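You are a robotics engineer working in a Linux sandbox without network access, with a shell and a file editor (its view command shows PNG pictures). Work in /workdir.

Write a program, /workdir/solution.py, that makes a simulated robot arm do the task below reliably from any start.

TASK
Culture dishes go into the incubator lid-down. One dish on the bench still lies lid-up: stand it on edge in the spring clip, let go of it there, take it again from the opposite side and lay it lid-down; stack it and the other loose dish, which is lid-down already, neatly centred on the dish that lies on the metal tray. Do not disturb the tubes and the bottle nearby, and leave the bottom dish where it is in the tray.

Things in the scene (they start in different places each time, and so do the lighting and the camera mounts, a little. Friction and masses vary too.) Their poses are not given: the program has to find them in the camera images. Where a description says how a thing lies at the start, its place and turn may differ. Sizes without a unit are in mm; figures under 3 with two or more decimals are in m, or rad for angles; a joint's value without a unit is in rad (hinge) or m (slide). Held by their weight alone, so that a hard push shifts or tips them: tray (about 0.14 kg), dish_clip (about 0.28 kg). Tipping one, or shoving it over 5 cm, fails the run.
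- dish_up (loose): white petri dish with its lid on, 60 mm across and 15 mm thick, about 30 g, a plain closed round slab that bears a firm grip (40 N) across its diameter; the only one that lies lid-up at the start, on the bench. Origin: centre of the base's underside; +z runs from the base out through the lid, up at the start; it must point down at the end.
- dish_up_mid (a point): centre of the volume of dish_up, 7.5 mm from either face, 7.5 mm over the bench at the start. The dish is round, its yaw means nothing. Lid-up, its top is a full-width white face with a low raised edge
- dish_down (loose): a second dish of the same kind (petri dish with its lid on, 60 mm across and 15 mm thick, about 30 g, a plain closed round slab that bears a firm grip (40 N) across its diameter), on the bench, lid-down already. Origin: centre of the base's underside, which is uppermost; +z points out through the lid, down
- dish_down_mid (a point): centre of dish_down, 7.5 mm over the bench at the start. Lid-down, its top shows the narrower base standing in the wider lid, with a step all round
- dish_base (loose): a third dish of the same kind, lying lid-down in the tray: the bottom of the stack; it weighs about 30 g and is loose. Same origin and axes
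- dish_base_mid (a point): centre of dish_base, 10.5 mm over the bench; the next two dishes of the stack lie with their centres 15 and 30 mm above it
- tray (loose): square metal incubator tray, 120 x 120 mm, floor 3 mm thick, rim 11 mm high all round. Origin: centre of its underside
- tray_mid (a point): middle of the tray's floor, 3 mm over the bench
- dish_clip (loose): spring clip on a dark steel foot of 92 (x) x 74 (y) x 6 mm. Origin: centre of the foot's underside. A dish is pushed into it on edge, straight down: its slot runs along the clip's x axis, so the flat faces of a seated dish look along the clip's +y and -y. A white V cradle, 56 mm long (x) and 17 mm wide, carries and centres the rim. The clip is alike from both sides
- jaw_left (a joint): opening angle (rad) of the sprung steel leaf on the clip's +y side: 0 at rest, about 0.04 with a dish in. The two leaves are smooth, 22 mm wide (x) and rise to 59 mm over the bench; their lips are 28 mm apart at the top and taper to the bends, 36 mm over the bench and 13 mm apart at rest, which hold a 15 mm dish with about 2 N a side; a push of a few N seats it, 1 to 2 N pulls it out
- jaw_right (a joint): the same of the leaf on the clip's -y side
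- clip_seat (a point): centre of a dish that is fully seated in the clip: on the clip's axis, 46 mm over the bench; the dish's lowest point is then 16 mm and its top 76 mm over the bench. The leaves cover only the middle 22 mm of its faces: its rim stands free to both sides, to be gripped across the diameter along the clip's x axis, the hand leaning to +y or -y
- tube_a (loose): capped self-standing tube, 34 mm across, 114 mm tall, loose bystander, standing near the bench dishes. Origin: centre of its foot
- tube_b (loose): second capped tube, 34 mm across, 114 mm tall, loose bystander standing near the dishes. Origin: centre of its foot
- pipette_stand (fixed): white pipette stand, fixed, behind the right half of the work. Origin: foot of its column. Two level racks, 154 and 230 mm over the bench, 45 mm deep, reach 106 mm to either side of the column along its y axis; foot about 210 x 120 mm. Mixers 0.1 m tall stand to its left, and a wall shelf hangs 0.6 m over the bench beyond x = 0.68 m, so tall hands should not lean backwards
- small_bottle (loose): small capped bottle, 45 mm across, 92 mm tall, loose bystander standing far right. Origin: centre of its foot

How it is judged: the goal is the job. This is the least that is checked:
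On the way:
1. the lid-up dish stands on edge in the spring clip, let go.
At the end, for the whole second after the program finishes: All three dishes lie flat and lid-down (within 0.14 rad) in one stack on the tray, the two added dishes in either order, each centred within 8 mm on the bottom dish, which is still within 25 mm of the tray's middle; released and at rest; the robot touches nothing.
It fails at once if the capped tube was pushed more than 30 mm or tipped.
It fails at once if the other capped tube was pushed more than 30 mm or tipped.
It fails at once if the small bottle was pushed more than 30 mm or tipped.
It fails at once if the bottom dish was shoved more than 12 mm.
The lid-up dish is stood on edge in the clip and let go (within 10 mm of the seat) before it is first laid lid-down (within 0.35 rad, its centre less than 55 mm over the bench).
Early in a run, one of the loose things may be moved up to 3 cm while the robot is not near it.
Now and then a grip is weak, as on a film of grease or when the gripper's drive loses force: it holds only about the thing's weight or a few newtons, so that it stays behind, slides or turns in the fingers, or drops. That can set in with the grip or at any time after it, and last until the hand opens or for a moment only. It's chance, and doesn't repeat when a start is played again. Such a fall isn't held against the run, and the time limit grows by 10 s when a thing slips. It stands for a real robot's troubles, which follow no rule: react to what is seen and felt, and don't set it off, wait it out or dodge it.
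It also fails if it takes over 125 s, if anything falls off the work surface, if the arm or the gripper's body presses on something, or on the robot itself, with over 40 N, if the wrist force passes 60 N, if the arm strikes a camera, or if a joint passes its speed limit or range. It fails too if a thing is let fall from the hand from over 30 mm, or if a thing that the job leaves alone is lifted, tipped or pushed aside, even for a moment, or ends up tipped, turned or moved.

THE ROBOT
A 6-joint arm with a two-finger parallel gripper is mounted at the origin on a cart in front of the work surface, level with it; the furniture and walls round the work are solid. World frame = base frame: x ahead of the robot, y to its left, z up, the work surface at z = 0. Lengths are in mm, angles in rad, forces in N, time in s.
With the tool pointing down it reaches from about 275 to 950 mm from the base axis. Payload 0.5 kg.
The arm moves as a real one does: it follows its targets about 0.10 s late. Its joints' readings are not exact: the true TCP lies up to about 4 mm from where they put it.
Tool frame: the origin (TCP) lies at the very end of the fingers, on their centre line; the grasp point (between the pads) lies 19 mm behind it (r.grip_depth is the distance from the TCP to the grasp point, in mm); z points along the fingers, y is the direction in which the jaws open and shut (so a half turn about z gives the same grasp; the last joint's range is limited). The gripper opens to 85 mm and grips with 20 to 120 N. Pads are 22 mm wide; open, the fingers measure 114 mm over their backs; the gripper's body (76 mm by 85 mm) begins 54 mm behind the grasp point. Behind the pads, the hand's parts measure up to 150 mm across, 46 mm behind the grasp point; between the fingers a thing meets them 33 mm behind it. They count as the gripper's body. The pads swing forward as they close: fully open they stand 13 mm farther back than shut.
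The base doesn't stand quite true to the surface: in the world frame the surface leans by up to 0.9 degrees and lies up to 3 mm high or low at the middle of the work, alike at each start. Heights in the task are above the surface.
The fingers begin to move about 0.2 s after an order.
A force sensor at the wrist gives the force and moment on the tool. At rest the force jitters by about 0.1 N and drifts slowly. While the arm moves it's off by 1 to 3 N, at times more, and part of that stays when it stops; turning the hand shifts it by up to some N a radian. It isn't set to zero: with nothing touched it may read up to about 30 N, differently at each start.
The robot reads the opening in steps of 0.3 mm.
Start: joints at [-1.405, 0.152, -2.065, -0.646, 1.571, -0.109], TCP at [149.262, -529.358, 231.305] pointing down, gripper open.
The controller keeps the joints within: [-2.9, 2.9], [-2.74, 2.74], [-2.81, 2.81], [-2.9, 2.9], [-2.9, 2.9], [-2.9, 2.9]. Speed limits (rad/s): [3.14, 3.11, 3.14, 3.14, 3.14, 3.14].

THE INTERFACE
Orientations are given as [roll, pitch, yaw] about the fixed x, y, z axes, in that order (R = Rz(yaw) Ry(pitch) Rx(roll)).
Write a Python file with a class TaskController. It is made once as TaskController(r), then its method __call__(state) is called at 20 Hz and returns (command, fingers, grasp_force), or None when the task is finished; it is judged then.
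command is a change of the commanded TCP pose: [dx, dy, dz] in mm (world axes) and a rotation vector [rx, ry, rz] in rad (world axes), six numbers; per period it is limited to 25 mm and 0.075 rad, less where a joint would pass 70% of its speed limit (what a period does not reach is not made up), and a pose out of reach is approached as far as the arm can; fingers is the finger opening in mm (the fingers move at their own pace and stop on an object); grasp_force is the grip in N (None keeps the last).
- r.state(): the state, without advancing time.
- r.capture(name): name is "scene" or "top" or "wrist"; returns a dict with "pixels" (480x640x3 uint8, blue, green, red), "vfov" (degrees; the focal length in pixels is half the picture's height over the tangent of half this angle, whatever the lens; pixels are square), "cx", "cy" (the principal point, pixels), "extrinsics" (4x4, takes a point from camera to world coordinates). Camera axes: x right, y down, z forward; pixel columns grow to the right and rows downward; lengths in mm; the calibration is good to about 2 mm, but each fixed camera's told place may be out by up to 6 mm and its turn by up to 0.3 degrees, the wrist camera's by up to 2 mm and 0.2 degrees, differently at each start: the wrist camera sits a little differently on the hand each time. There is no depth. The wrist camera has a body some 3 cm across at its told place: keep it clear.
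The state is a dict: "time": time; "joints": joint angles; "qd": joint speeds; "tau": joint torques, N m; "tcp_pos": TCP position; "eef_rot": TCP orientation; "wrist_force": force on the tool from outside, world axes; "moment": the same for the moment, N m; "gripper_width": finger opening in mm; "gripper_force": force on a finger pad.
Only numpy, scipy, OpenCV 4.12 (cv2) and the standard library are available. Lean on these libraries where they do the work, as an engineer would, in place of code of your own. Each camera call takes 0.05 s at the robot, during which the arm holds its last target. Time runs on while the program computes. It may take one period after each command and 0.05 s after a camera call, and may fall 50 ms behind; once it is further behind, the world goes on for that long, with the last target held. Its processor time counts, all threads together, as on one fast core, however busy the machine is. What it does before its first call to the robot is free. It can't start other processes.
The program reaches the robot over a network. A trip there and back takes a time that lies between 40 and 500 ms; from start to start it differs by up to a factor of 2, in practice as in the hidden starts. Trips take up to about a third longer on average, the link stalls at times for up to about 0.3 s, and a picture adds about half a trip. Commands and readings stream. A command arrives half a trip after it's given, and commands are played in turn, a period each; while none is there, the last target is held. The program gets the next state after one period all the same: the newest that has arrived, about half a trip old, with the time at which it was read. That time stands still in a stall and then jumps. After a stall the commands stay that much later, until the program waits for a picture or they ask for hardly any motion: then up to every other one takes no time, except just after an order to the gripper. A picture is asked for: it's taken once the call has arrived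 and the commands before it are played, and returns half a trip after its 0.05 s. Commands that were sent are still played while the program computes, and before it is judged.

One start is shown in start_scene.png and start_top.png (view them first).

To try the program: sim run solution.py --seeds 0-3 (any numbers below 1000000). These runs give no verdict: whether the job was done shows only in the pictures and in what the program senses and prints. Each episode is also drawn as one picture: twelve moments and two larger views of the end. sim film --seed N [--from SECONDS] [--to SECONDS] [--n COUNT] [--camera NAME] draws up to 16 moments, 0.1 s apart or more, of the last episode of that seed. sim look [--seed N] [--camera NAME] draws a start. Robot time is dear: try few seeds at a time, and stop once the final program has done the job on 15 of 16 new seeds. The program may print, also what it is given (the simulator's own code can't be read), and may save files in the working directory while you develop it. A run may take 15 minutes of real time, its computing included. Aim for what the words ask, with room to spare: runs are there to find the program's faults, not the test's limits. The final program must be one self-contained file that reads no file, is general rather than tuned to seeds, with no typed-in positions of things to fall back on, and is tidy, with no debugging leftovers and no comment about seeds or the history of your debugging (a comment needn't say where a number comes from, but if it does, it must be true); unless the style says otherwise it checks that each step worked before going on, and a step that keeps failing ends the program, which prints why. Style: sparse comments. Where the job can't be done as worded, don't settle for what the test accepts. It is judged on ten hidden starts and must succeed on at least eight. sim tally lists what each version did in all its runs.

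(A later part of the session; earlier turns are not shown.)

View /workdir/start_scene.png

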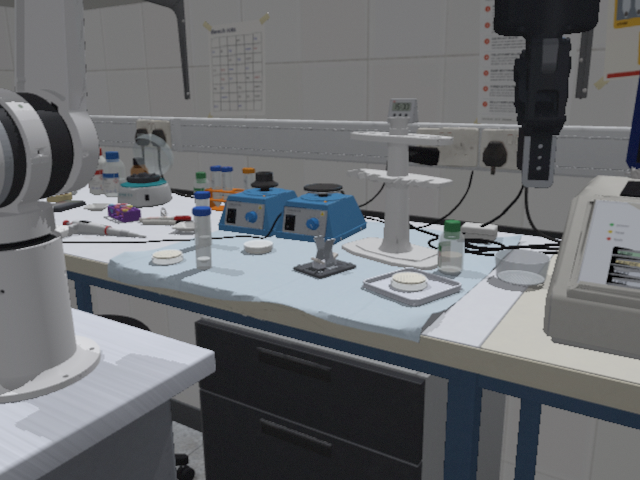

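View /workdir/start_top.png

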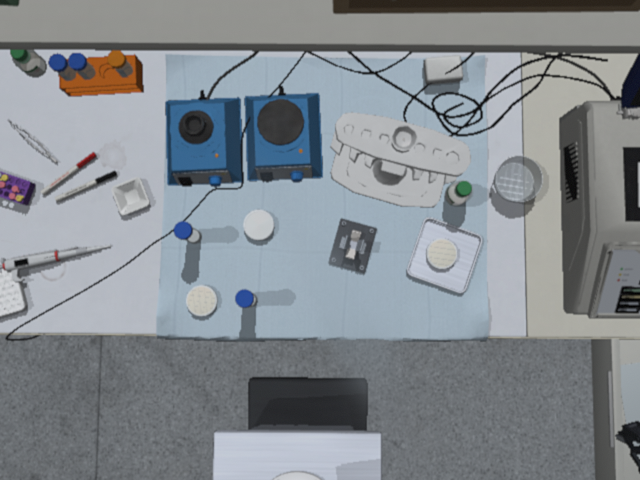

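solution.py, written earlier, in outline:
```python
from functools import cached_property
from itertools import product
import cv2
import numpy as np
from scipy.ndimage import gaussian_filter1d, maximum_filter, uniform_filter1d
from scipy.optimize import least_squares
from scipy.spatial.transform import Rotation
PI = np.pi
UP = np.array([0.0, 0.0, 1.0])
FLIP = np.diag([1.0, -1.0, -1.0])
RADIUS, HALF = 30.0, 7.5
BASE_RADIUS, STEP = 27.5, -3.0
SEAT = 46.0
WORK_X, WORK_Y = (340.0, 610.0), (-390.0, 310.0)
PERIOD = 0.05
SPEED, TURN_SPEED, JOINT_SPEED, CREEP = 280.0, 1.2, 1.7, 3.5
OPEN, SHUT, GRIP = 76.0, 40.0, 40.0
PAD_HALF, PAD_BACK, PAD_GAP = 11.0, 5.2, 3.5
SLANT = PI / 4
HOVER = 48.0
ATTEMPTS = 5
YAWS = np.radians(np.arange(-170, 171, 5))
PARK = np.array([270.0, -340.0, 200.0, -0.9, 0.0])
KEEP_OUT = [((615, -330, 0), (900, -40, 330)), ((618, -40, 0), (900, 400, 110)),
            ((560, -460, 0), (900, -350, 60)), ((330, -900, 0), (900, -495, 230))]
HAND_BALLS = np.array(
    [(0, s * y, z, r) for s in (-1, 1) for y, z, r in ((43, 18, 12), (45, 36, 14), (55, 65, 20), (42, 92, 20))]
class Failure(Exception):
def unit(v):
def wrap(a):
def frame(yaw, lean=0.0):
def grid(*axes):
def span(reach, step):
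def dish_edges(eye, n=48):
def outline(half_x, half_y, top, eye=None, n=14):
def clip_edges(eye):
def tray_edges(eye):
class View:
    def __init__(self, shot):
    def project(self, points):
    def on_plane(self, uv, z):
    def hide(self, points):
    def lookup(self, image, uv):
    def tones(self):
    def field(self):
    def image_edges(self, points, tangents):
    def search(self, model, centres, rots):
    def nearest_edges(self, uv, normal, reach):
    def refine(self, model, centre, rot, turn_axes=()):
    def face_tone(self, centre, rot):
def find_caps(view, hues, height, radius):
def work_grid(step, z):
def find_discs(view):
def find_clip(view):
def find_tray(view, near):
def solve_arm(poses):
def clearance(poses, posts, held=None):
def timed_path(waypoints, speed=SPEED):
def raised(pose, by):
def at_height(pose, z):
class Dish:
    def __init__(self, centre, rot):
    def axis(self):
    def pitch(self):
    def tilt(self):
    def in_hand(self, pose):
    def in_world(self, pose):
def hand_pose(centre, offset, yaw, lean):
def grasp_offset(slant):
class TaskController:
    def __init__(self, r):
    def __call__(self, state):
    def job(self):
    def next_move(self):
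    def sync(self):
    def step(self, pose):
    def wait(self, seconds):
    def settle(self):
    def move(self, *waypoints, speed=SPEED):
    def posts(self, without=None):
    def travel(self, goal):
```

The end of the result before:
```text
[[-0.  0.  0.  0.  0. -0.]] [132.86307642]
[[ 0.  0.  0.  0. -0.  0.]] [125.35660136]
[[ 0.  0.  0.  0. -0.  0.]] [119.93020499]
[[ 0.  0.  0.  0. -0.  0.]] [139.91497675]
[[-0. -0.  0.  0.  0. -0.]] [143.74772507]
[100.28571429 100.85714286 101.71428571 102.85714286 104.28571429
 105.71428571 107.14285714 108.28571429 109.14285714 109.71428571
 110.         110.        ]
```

```bash
cd /workdir; sim run dev.py --seeds 1,5 || sim run dev.py --seeds 5
cat > show.py <<'E'
import sys,pickle,numpy as np,cv2
from solution import *
import solution
np.set_printoptions(precision=2,suppress=True,linewidth=170)
log,pics,fits=pickle.load(open(sys.argv[1],'rb'))
out=[]
for i,c in enumerate(pics):
    v=View(c); im=c['pixels'].copy()
    print(i,c['name'],round(c['st']['time'],1),c['where'],c['pose'],c['st']['gripper_width'],round(c['st']['gripper_force'],1))
    for k,m,(s,ce,R) in fits:
        if k==i:
            print('      ',m,round(s,2),ce,R[:,2],np.arctan2(R[1,0],R[0,0]).round(3))
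            p,_=getattr(solution,m)((v.eye-ce)@R)
            for u in v.project(ce+p@R.T): cv2.circle(im,tuple(np.int32(u*16)),12,(0,0,255),-1,cv2.LINE_AA,4)
    cv2.putText(im,f"{i} {c['where'][-30:]}",(5,20),0,.6,(0,255,255),2)
    if c['name']=='wrist': out.append(im)
a=int(sys.argv[2]) if len(sys.argv)>2 else 0
out=out[a:a+12]
while len(out)%3: out.append(out[0]*0)
cv2.imwrite('m.png',np.vstack([np.hstack(out[i:i+3]) for i in range(0,len(out),3)]))
E
```

```text
seed 1: ran (49.16 s, 0.46 s of it while the program computed)
  peaks (forces smoothed over 0.04 s; joint_speed as a share of its limit): {'wrist_N': 44.46, 'joint_speed': 0.37}
  printed:
    Stack finished after 48 s.
    d/run_1799219469_497.pkl
seed 5: stopped at 8.32 s: the force at the wrist passed 60 N (8.32 s, 0.33 s of it while the program computed)
  peaks (forces smoothed over 0.04 s; joint_speed as a share of its limit): {'wrist_N': 63.77, 'joint_speed': 0.26}
seed 1 drawn, picture: /workdir/pics/film_13_1.png
seed 5 drawn, picture: /workdir/pics/film_13_5.png
2 run
```

```bash
cd /workdir; python3 show.py d/run_1799219469_497.pkl; cat > tr.py <<'E'
import sys,pickle,numpy as np
np.set_printoptions(precision=2,suppress=True,linewidth=170)
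log,pics,fits=pickle.load(open(sys.argv[1],'rb'))
if len(sys.argv)>2:
  for st,p,o,w in log[::int(sys.argv[4]) if len(sys.argv)>4 else 2]:
    if float(sys.argv[2])<st['time']<float(sys.argv[3]): print(round(st['time'],2),w[-28:],p[:3],st['tcp_pos'],st['wrist_force'],round(st['gripper_width'],1),round(st['gripper_force'],1))
else:
  import itertools
  for w,g in itertools.groupby(log,lambda l:l[3]):
    g=list(g);F=np.array([l[0]['wrist_force'] for l in g])-log[0][0]['wrist_force'];print(round(g[0][0]['time'],1),w,F[np.linalg.norm(F,axis=1).argmax()])
E
python3 tr.py d/run_1799219469_497.pkl
```

View /workdir/m.png

View /workdir/pics/film_13_5.png

```text
0 top 0.3 job/survey [ 149.18 -528.84  230.63   -1.3     0.  ] 85.39999999999999 0.0
1 wrist 4.5 job/next_move/take_loose/look [559.    69.   140.    -0.52   0.  ] 75.945 0.0
2 top 4.8 job/next_move/take_loose [559.04  69.15 141.47  -0.52  -0.  ] 75.945 0.0
       dish_edges 0.87 [561.74  62.93  -0.1 ] [ 0.  0. -1.] 0.0
3 wrist 6.6 job/next_move/take_loose/look [561.74  62.93  38.7   -0.44   0.  ] 75.945 0.0
       dish_edges 0.8 [561.47  62.81   1.99] [ 0.  0. -1.] 0.0
4 wrist 9.9 job/next_move/take_loose/look [561.47  62.81  12.79  -0.44  -0.  ] 57.949999999999996 42.8
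5 wrist 11.7 job/next_move/put_on_stack/look [404.15 -18.76  64.3   -0.44   0.  ] 57.949999999999996 42.8
       dish_edges 0.69 [457.73 -49.32   5.41] [ 0.  0. -1.] 0.0
6 wrist 17.9 job/next_move/put_on_stack/look [404.15 -18.76  64.3   -0.44  -0.  ] 75.945 0.0
       dish_edges 0.62 [458.42 -48.88  20.65] [ 0.  0. -1.] 0.0
7 wrist 20.1 job/next_move/take_loose/look [483.1  212.4  140.    -0.79  -0.79] 75.945 0.0
8 top 20.5 job/next_move/take_loose [482.41 212.27 140.08  -0.79  -0.78] 75.945 0.0
       dish_edges 0.97 [471.8  195.38  -0.04] [0. 0. 1.] 0.0
9 wrist 22.1 job/next_move/take_loose/look [476.65 185.    48.07  -1.13  -0.79] 75.945 0.0
       dish_edges 1.0 [472.37 195.96   2.97] [0. 0. 1.] 0.0
10 wrist 25.4 job/next_move/take_loose/look [477.21 185.58  23.07  -1.13  -0.79] 57.949999999999996 43.6
11 wrist 28.8 job/next_move/put_in_clip/look [ 494.   -228.1    92.54   -1.57    0.79] 57.949999999999996 43.6
       clip_edges 0.84 [ 500.96 -234.18   -1.81] [0. 0. 1.] -0.018
12 wrist 33.0 job/next_move/put_in_clip/look [ 500.96 -234.28   36.21   -1.59    0.79] 75.945 0.0
13 wrist 36.2 job/next_move/take_from_clip/look [ 500.97 -234.08   84.21   -1.59   -0.79] 75.945 0.0
       clip_edges 0.93 [ 503.12 -235.96   -4.91] [0. 0. 1.] -0.024
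       dish_edges 0.79 [ 502.98 -236.25   40.79] [-0.02 -1.   -0.  ] -0.018
14 wrist 40.3 job/next_move/take_from_clip/look [ 502.98 -236.15   84.33   -1.59   -0.79] 56.73 42.7
15 wrist 42.8 job/next_move/put_on_stack/look [461.39 -37.82  83.75  -1.83   0.79] 56.73 42.6
       dish_edges 0.65 [462.32 -46.61  21.74] [ 0.  0. -1.] 0.0
16 wrist 47.8 job/next_move/put_on_stack/look [461.39 -37.82  83.75  -1.83   0.79] 75.945 0.0
       dish_edges 0.61 [465.08 -46.84  36.7 ] [ 0.  0. -1.] 0.0
0.0 take_loose/travel/move [-0.22  0.7   3.88]
3.9 take_loose/look/wait [-0.41  0.96 -2.64]
4.1 take_loose/travel/move [ 0.51  2.81 -0.79]
6.0 take_loose/look/wait [-0.01  1.62 -0.99]
6.2 take_loose/grip/move [-0.14  1.18  1.11]
7.7 take_loose/grip/wait [0.28 0.04 1.06]
7.8 take_loose/grip [-21.89   3.15  51.24]
8.5 take_loose/move [-13.77   0.27  38.58]
9.3 take_loose/look/wait [ 0.44  0.67 -0.63]
9.5 put_on_stack/travel/move [-1.43  2.32 -0.48]
11.2 put_on_stack/look/wait [0.04 1.8  0.14]
11.4 put_on_stack/move [-0.84  1.97  0.28]
12.5 put_on_stack/press/move [1.08 0.74 0.26]
13.1 put_on_stack/press/settle [ 0.83  1.25 -0.29]
13.4 put_on_stack/press [-0.67  0.43  2.97]
15.7 put_on_stack/press/wait [-0.95  1.02  6.39]
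15.8 put_on_stack/release [-1.62  0.76  8.9 ]
16.3 put_on_stack/move [ 1.49  1.5  -0.38]
17.3 put_on_stack/look/wait [-0.38 -0.18 -1.32]
17.5 take_loose/travel/move [-0.11 -0.07  2.97]
19.6 take_loose/look/wait [-1.06  1.49  0.51]
19.8 take_loose/travel/move [-1.95  0.39 -0.19]
21.5 take_loose/look/wait [-0.12  0.11 -1.64]
21.7 take_loose/grip/move [0.51 1.12 0.83]
23.2 take_loose/grip/wait [0.93 0.98 0.02]
23.3 take_loose/grip [-0.77 -0.29  3.08]
24.0 take_loose/move [0.73 1.42 5.54]
24.8 take_loose/look/wait [ 0.74  0.93 -0.12]
25.0 put_in_clip/travel/move [-1.15  3.37 -2.5 ]
28.2 put_in_clip/look/wait [ 0.87 -0.43 -1.25]
28.4 put_in_clip/move [-0.92  0.65 -1.24]
29.4 put_in_clip/press/move [ 0.29  0.25 -1.07]
30.1 put_in_clip/press/settle [0.42 0.38 3.15]
30.4 put_in_clip/press [-2.17 -0.47  7.56]
31.8 put_in_clip/press/wait [-1.95  0.15  6.59]
31.9 put_in_clip/release [-2.08  0.47  7.15]
32.4 put_in_clip/look/wait [-0.37  0.74 -0.97]
32.6 put_in_clip/move [0.67 1.71 1.11]
33.7 take_from_clip/travel/move [-0.19  1.44  1.77]
35.6 take_from_clip/look/wait [0.4  0.02 1.57]
35.8 take_from_clip/grip/move [0.21 2.06 0.52]
37.4 take_from_clip/grip/wait [0.52 1.42 0.78]
37.5 take_from_clip/grip [-1.17  1.7   1.08]
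38.3 take_from_clip/move [0.07 0.96 2.98]
39.6 take_from_clip/look/wait [-0.06  0.86  0.11]
39.8 put_on_stack/travel/move [-0.09  0.68 -3.32]
42.2 put_on_stack/look/wait [ 1.15 -0.21  0.55]
42.4 put_on_stack/move [-1.27  0.42 -0.75]
43.4 put_on_stack/press/move [-1.02  0.5  -1.03]
44.0 put_on_stack/press/settle [-0.41  0.1  -0.9 ]
44.3 put_on_stack/press [-2.32 -0.33  8.86]
45.7 put_on_stack/press/wait [-2.7  -0.11 12.35]
45.9 put_on_stack/release [-3.16 -0.94 14.12]
46.4 put_on_stack/move [-1.74  0.01 -0.02]
47.2 put_on_stack/look/wait [-0.6   0.25  1.2 ]
47.4  [-0.11 -0.32  0.41]
```

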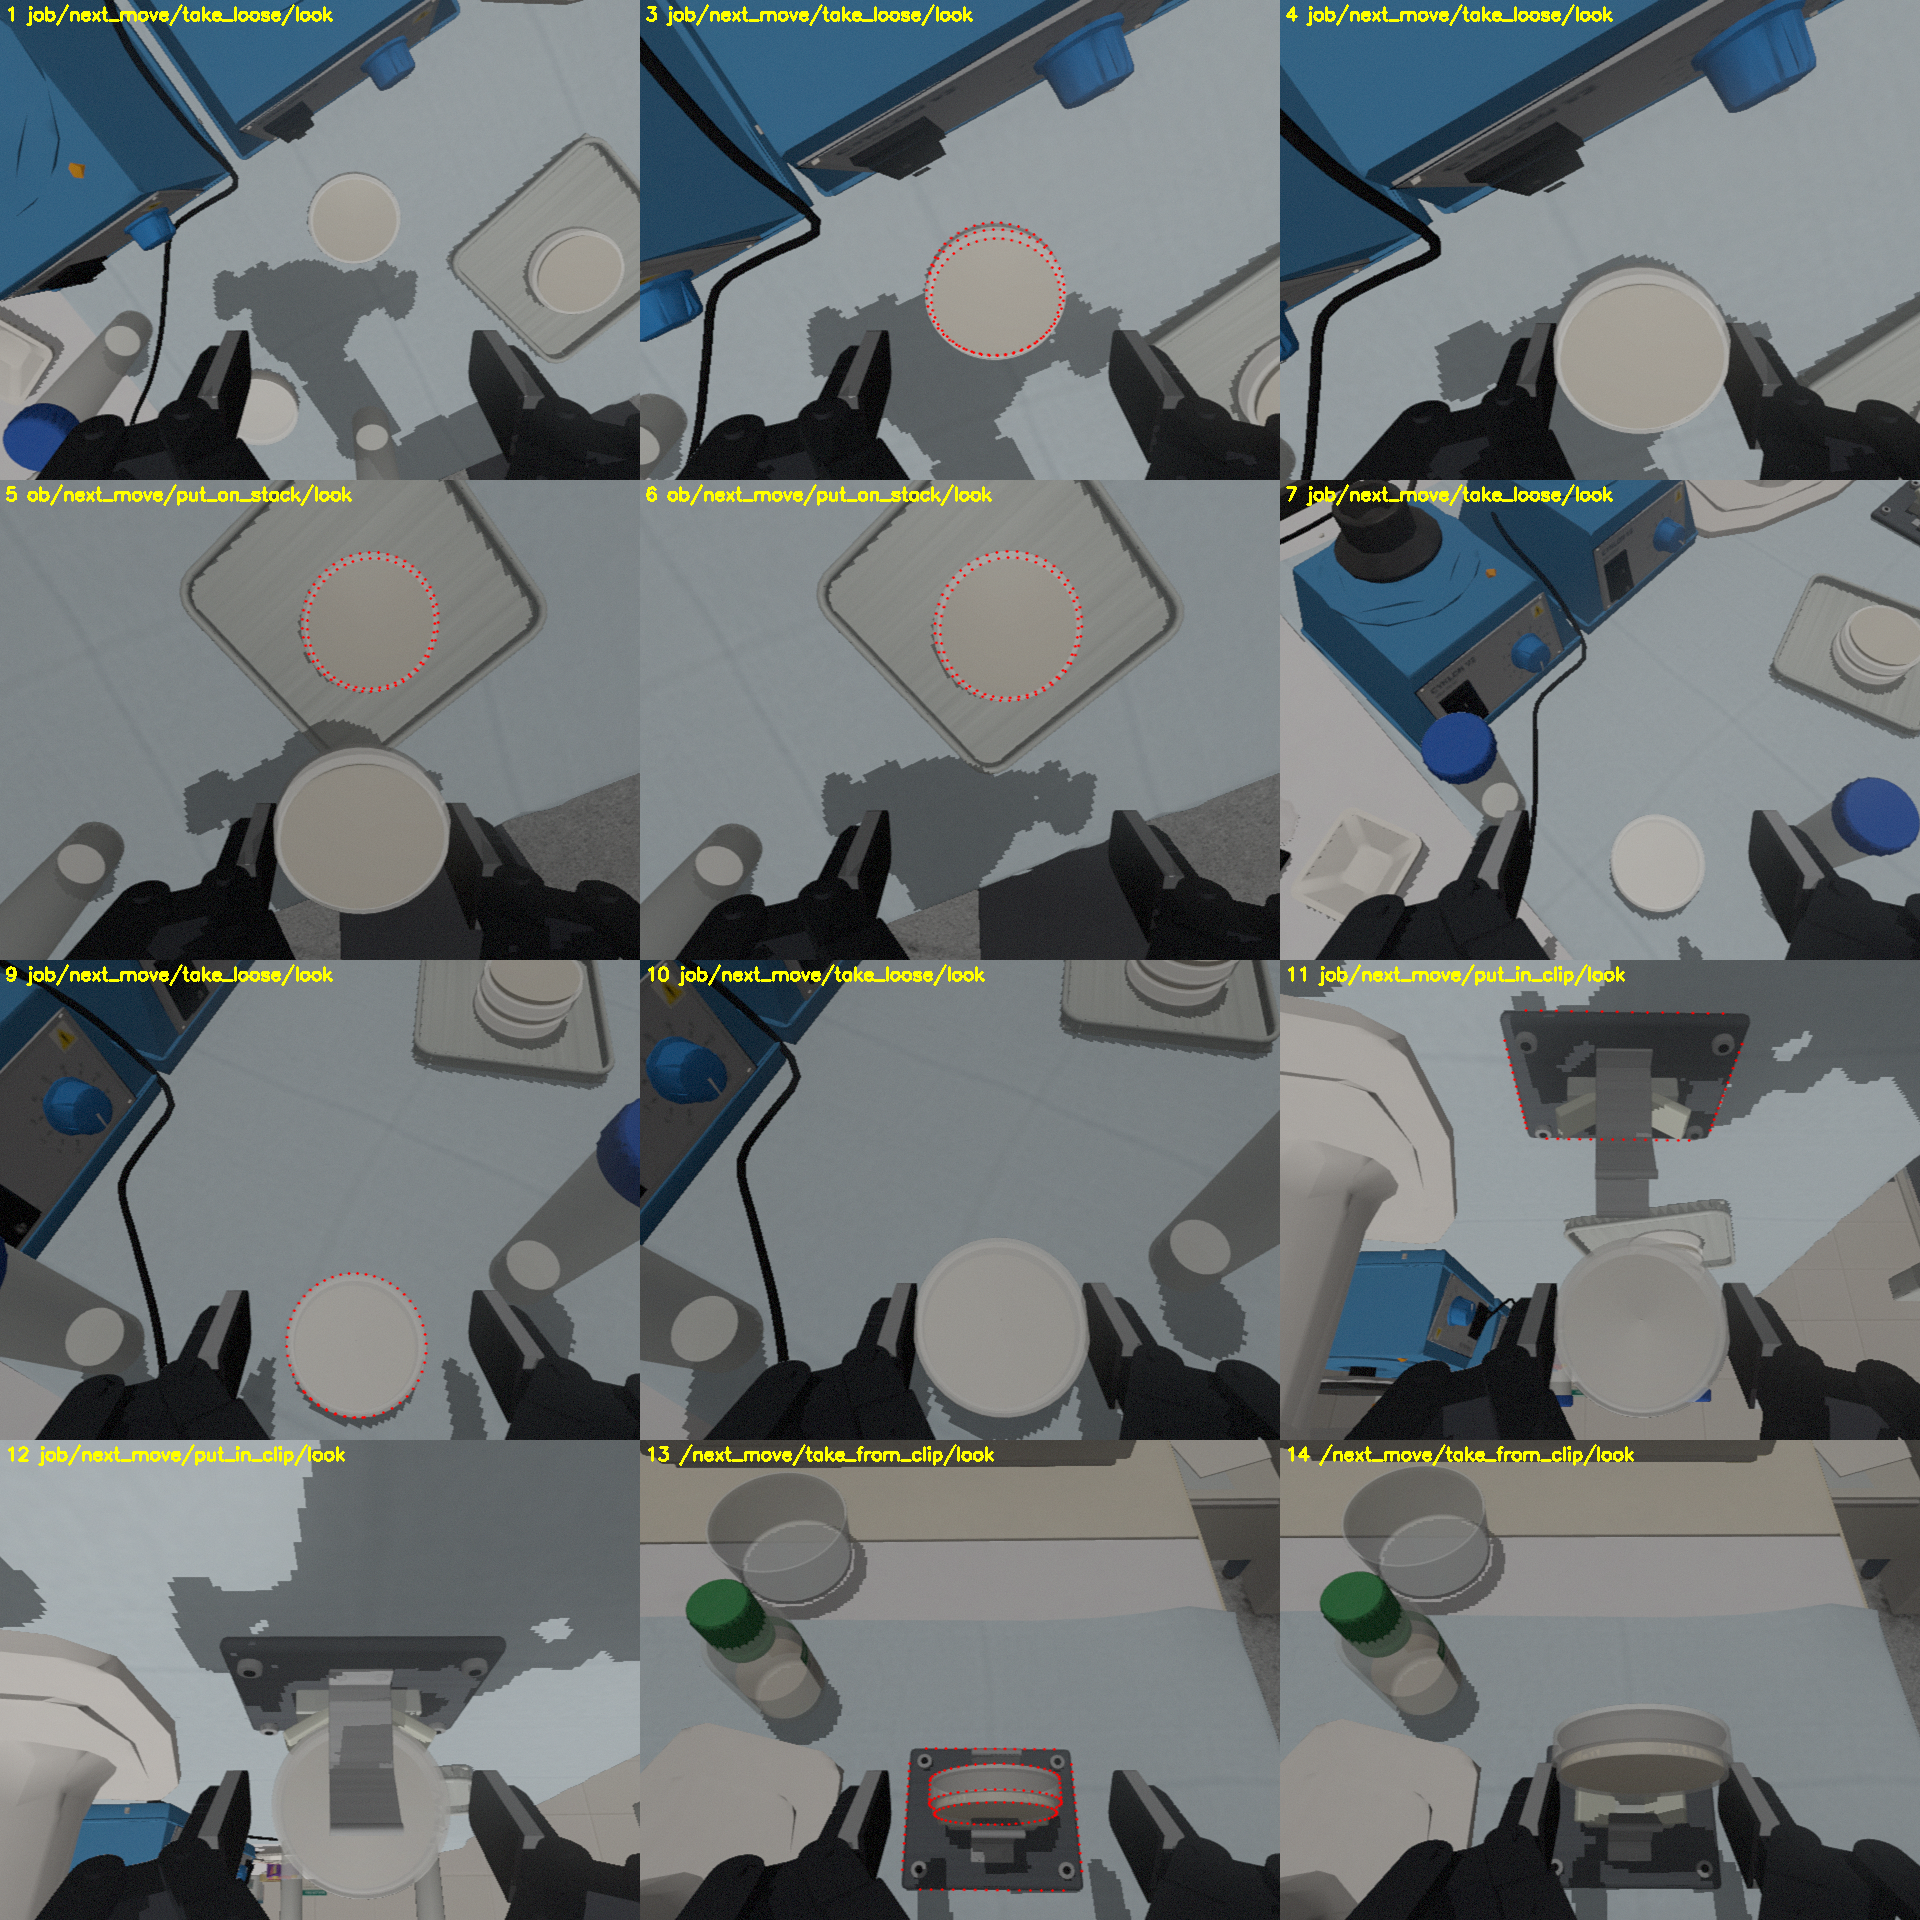

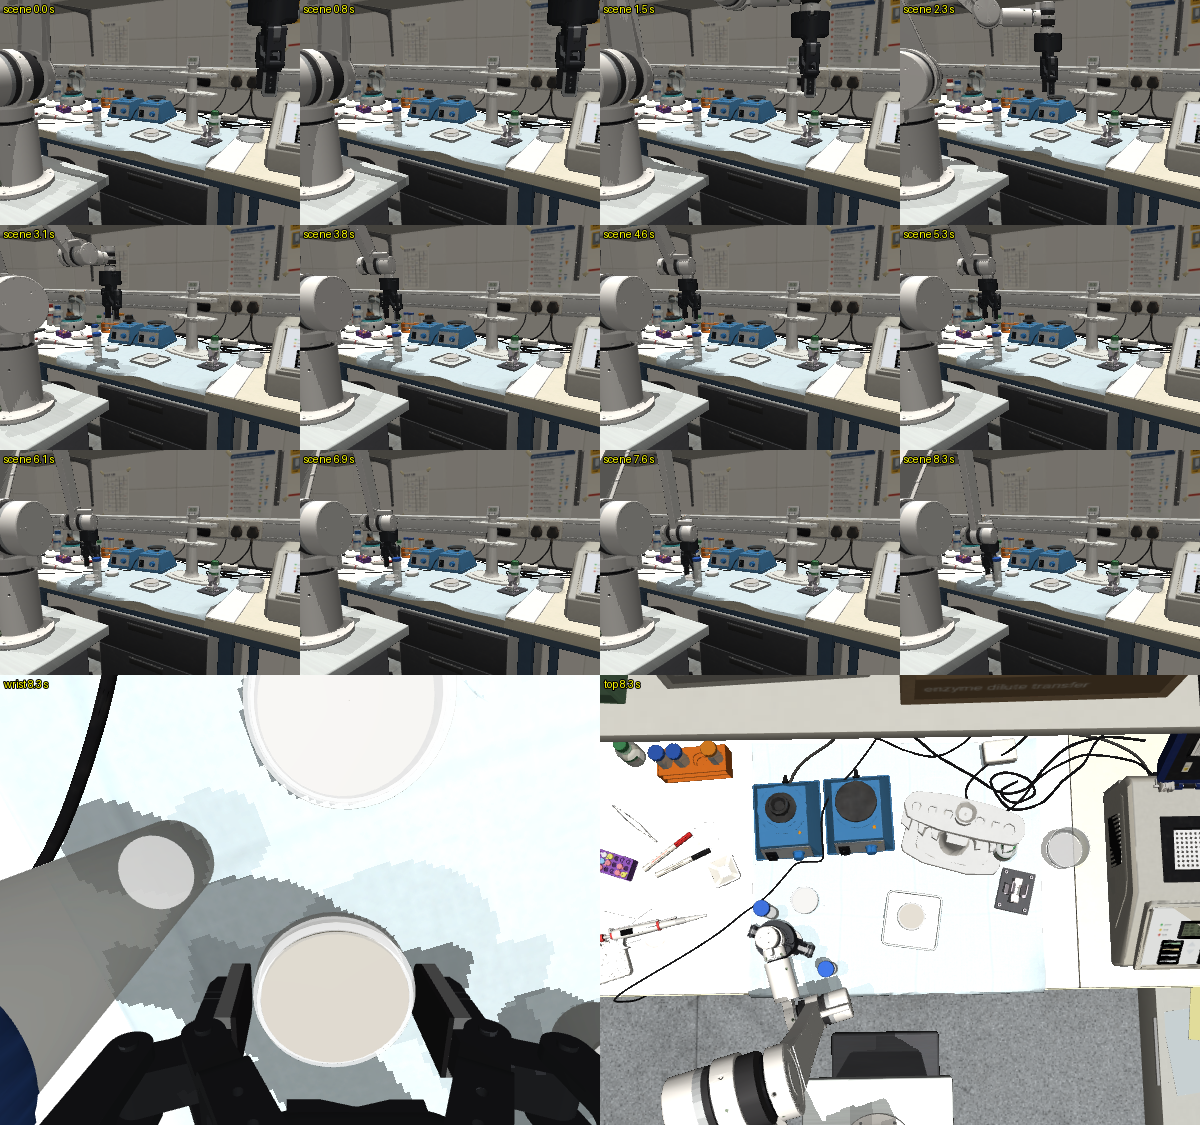

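```bash
cd /workdir; python3 -c "
import cv2,pickle,numpy as np
log,pics,f=pickle.load(open('d/run_1799219469_497.pkl','rb'))
def z(i,x,y,w=213):
    a=pics[i]['pixels'][y:y+w,x:x+w].astype('f4'); lo,hi=np.percentile(a,[15,99.5]); return cv2.resize(np.clip((a-lo)/(hi-lo)*230+20,0,255).astype('uint8'),(640,640),interpolation=cv2.INTER_CUBIC)
cv2.imwrite('m.png',np.vstack([np.hstack([z(4,255,245),z(10,255,260),z(11,255,260)]),np.hstack([z(14,255,230),z(15,255,230),z(16,250,110)]),np.hstack([z(13,250,260),z(9,250,267),z(15,250,110)])]))"; python3 tr.py d/run_1799219469_497.pkl 7.9 9.2 1;python3 tr.py d/run_1799219469_497.pkl 15 16.4; python3 tr.py d/run_1799219469_497.pkl 30 32.6;  python3 tr.py d/run_1799219469_497.pkl 45 46.5
```

View /workdir/m.png

```text
7.93 take_loose/grip [561.47  62.81  -7.21] [561.71  62.49  -6.91] [  3.26 -17.6   -7.9 ] 75.9 0.0
7.97 take_loose/grip [561.47  62.81  -7.21] [561.84  62.48  -6.84] [  3.56 -17.57  -7.86] 75.9 0.0
8.03 take_loose/grip [561.47  62.81  -7.21] [561.92  62.48  -6.79] [  3.44 -17.65  -7.88] 75.9 0.0
8.08 take_loose/grip [561.47  62.81  -7.21] [561.92  62.49  -6.78] [  3.46 -17.68  -7.74] 75.9 0.0
8.14 take_loose/grip [561.47  62.81  -7.21] [561.95  62.5   -6.75] [  3.47 -17.57  -7.81] 75.9 0.0
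8.18 take_loose/grip [561.47  62.81  -7.21] [561.91  62.49  -6.8 ] [  3.65 -17.57  -7.86] 75.9 0.0
8.23 take_loose/grip [561.47  62.81  -7.21] [561.93  62.5   -6.79] [  3.58 -17.42  -7.96] 74.7 0.0
8.28 take_loose/grip [561.47  62.81  -7.21] [561.92  62.5   -6.78] [  3.14 -17.58  -7.87] 69.2 0.0
8.33 take_loose/grip [561.47  62.81  -7.21] [563.82  62.86  -5.35] [-19.06 -14.79  43.09] 61.0 25.6
8.38 take_loose/grip [561.47  62.81  -7.21] [564.63  63.05  -4.7 ] [-19.27 -14.15  32.65] 58.6 46.8
8.43 take_loose/grip [561.47  62.81  -7.21] [564.63  63.04  -4.7 ] [-18.58 -13.77  30.64] 58.6 46.1
8.49 take_loose/grip [561.47  62.81  -7.21] [564.6   63.05  -4.71] [-18.47 -13.9   30.62] 58.6 46.1
8.53 take_loose/move [561.47  62.81  -7.1 ] [564.99  62.88  -4.57] [ -0.19 -16.48  15.  ] 58.3 49.7
8.59 take_loose/move [561.47  62.81  -6.76] [565.48  62.51  -4.46] [  2.64 -18.07  -1.19] 58.3 41.3
8.64 take_loose/move [561.47  62.81  -6.07] [565.11  62.56  -4.76] [  3.43 -17.6   -4.61] 59.2 9.8
8.68 take_loose/move [561.47  62.81  -4.93] [565.01  62.56  -4.81] [  3.08 -17.38  -4.98] 59.5 3.3
8.74 take_loose/move [561.47  62.81  -3.21] [564.95  62.58  -4.85] [  3.12 -17.51  -3.16] 59.5 2.5
8.79 take_loose/move [561.47  62.81  -1.04] [564.77  62.55  -5.01] [  3.15 -17.29  -3.43] 60.1 2.3
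8.83 take_loose/move [561.47  62.81   1.47] [565.08  62.6   -4.61] [-10.94 -17.67  30.43] 58.3 50.6
8.89 take_loose/move [561.47  62.81   4.1 ] [565.06  62.61  -4.61] [-11.11 -17.89  28.83] 58.3 49.9
8.94 take_loose/move [561.47  62.81   6.61] [565.08  62.59  -4.58] [ -8.84 -17.74  23.23] 58.3 48.3
8.99 take_loose/move [561.47  62.81   8.79] [565.01  62.58  -4.55] [ -2.66 -17.65  11.16] 58.3 44.4
9.03 take_loose/move [561.47  62.81  10.5 ] [564.92  62.6   -4.45] [  5.96 -17.16   0.48] 58.3 43.1
9.07 take_loose/move [561.47  62.81  11.64] [564.46  62.58  -4.37] [  6.35 -17.36  -5.01] 57.9 42.9
9.13 take_loose/move [561.47  62.81  12.33] [563.21  62.59  -4.03] [  2.42 -17.48  -8.84] 57.9 42.8
9.18 take_loose/move [561.47  62.81  12.67] [563.06  62.58  -2.29] [  3.51 -17.15  -8.71] 57.9 42.8
15.02 put_on_stack/press [457.73 -49.32  12.66] [457.39 -49.59  13.63] [  3.05 -17.56  -8.38] 57.9 42.8
15.13 put_on_stack/press [457.73 -49.32  12.31] [457.55 -49.63  13.7 ] [  3.02 -17.45  -8.13] 57.9 42.8
15.23 put_on_stack/press [457.73 -49.32  11.96] [457.52 -49.62  13.33] [  2.83 -17.24  -8.53] 57.9 42.8
15.32 put_on_stack/press [457.73 -49.32  11.61] [457.41 -49.6   12.86] [  3.2  -17.39  -8.88] 57.9 42.8
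15.43 put_on_stack/press [457.73 -49.32  11.26] [457.4  -49.59  12.43] [  3.16 -17.51  -8.19] 57.9 42.8
15.53 put_on_stack/press [457.73 -49.32  10.91] [457.54 -49.62  12.22] [  2.74 -17.27  -7.13] 57.9 42.8
15.62 put_on_stack/press [457.73 -49.32  12.14] [457.86 -49.7   12.14] [  2.16 -17.51  -5.19] 57.9 43.0
15.72 put_on_stack/press/wait [457.73 -49.32  12.14] [458.24 -49.78  12.09] [  1.9  -17.46  -2.39] 57.9 43.3
15.82 put_on_stack/release [457.73 -49.32  12.14] [458.64 -49.87  12.08] [  1.7  -17.2   -0.93] 57.9 43.6
15.93 put_on_stack/release [457.73 -49.32  12.14] [459.   -49.95  12.05] [  1.38 -16.93   0.01] 57.9 43.8
16.03 put_on_stack/release [457.73 -49.32  12.14] [459.   -49.94  12.07] [  1.1  -17.11   0.12] 57.9 43.8
16.13 put_on_stack/release [457.73 -49.32  12.14] [458.97 -49.93  12.03] [  1.25 -16.96   0.22] 57.9 43.8
16.22 put_on_stack/release [457.73 -49.32  12.14] [459.   -49.95  12.06] [  1.41 -17.25   0.28] 57.9 43.8
16.32 put_on_stack/move [457.73 -49.32  12.42] [458.22 -49.79  11.48] [  2.62 -16.77  -8.57] 66.2 0.0
30.07 put_in_clip/press/settle [ 500.96 -234.28   54.74] [ 503.1  -236.08   65.9 ] [  3.83 -18.31  -8.33] 57.9 43.6
30.16 put_in_clip/press/settle [ 500.96 -234.28   54.74] [ 502.25 -235.29   59.31] [  2.13 -18.04  -9.25] 57.9 43.6
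30.27 put_in_clip/press/settle [ 500.96 -234.28   54.74] [ 501.91 -234.76   55.11] [  3.25 -17.57  -5.01] 57.9 43.8
30.38 put_in_clip/press [ 500.96 -234.28   54.7 ] [ 501.76 -234.6    54.43] [  3.47 -17.77  -8.05] 57.9 43.7
30.48 put_in_clip/press [ 500.96 -234.28   54.39] [ 501.57 -234.46   54.3 ] [  3.71 -17.67  -8.02] 57.9 43.7
30.56 put_in_clip/press [ 500.96 -234.28   53.52] [ 501.45 -234.37   54.23] [  3.5  -17.77  -8.15] 57.9 43.7
30.67 put_in_clip/press [ 500.96 -234.28   51.95] [ 501.34 -234.25   54.15] [  3.44 -17.73  -8.17] 57.9 43.7
30.76 put_in_clip/press [ 500.96 -234.28   49.83] [ 501.27 -234.18   54.1 ] [  3.45 -17.85  -8.32] 57.9 43.7
30.86 put_in_clip/press [ 500.96 -234.28   47.42] [ 501.24 -234.29   54.03] [  3.22 -17.81  -7.93] 57.9 43.7
30.97 put_in_clip/press [ 500.96 -234.28   44.99] [ 501.3  -234.4    53.43] [  3.34 -18.1   -8.23] 57.9 43.7
31.06 put_in_clip/press [ 500.96 -234.28   42.55] [ 501.28 -234.36   51.77] [  2.75 -18.04  -8.23] 57.9 43.7
31.17 put_in_clip/press [ 500.96 -234.28   40.15] [ 501.14 -234.26   48.98] [  2.71 -18.14  -7.92] 57.9 43.7
31.27 put_in_clip/press [ 500.96 -234.28   38.02] [ 501.03 -234.19   46.11] [  3.28 -18.64  -7.31] 57.9 43.7
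31.37 put_in_clip/press [ 500.96 -234.28   36.46] [ 501.   -234.18   43.82] [  2.89 -17.97  -7.25] 57.9 43.7
31.47 put_in_clip/press [ 500.96 -234.28   35.59] [ 501.03 -234.2    41.41] [  2.72 -18.14  -7.68] 57.9 43.7
31.57 put_in_clip/press [ 500.96 -234.28   35.27] [ 501.02 -234.2    39.05] [  2.74 -18.24  -7.97] 57.9 43.7
31.67 put_in_clip/press [ 500.96 -234.28   35.24] [ 500.98 -234.18   37.02] [  2.89 -18.27  -8.6 ] 57.9 43.7
31.77 put_in_clip/press/wait [ 500.96 -234.28   36.21] [ 501.11 -234.25   35.92] [  1.24 -18.05  -2.39] 57.9 44.1
31.87 put_in_clip/press/wait [ 500.96 -234.28   36.21] [ 501.27 -234.38   35.57] [  0.88 -17.79  -1.57] 57.9 44.1
31.98 put_in_clip/release [ 500.96 -234.28   36.21] [ 501.3  -234.41   35.39] [  0.75 -17.48  -1.  ] 57.9 44.1
32.08 put_in_clip/release [ 500.96 -234.28   36.21] [ 501.29 -234.41   35.39] [  0.78 -17.52  -1.19] 57.9 44.1
32.16 put_in_clip/release [ 500.96 -234.28   36.21] [ 501.32 -234.4    35.39] [  0.71 -17.74  -1.27] 57.9 44.1
32.27 put_in_clip/release [ 500.96 -234.28   36.21] [ 501.34 -234.41   35.39] [  0.82 -17.6   -1.15] 57.9 44.1
32.38 put_in_clip/release [ 500.96 -234.28   36.21] [ 501.15 -234.35   35.24] [  2.35 -16.76  -9.68] 60.4 0.0
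32.48 put_in_clip/look/wait [ 500.96 -234.28   36.21] [ 501.07 -234.24   35.18] [  2.53 -17.51  -8.54] 74.1 0.0
32.58 put_in_clip/look/wait [ 500.96 -234.28   36.21] [ 501.07 -234.28   35.19] [  2.69 -17.66  -8.55] 75.9 0.0
45.08 put_on_stack/press [465.29 -35.54  45.44] [465.22 -35.41  53.93] [  2.1  -18.03  -8.86] 56.7 42.6
45.17 put_on_stack/press [465.29 -35.54  43.14] [465.32 -35.47  51.68] [  2.74 -17.77  -8.42] 56.7 42.6
45.26 put_on_stack/press [465.29 -35.54  41.26] [465.21 -35.41  49.33] [  2.69 -17.76  -8.43] 56.7 42.6
45.37 put_on_stack/press [465.29 -35.54  40.04] [465.16 -35.38  46.66] [  3.15 -17.82  -8.3 ] 56.7 42.6
45.47 put_on_stack/press [465.29 -35.54  39.48] [465.19 -35.37  44.3 ] [  2.63 -17.86  -8.34] 56.7 42.6
45.58 put_on_stack/press [465.29 -35.54  39.34] [465.14 -35.36  41.92] [  2.85 -18.52  -8.72] 56.7 42.6
45.67 put_on_stack/press [465.29 -35.54  41.46] [466.39 -35.4   41.46] [  0.51 -18.28   0.7 ] 56.7 43.5
45.76 put_on_stack/press/wait [465.29 -35.54  41.46] [467.1  -35.54  41.37] [  0.17 -18.36   3.26] 56.7 43.8
45.87 put_on_stack/release [465.29 -35.54  41.46] [467.51 -35.64  41.33] [ -0.02 -18.04   4.66] 56.7 44.0
45.98 put_on_stack/release [465.29 -35.54  41.46] [467.54 -35.66  41.31] [ -0.11 -17.66   4.77] 56.7 44.0
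46.07 put_on_stack/release [465.29 -35.54  41.46] [467.53 -35.61  41.31] [  0.52 -18.8    5.15] 56.7 44.1
46.17 put_on_stack/release [465.29 -35.54  41.46] [467.55 -35.62  41.31] [ -0.32 -18.88   5.97] 56.7 44.2
46.27 put_on_stack/release [465.29 -35.54  41.46] [467.57 -35.62  41.32] [ -0.13 -18.86   5.93] 56.7 44.2
46.37 put_on_stack/release [465.29 -35.54  41.46] [466.29 -35.63  40.14] [  3.18 -18.45  -8.76] 65.0 0.0
46.47 put_on_stack/move [465.29 -35.54  42.91] [465.98 -35.58  39.89] [  2.76 -17.81  -7.8 ] 75.9 0.0
```

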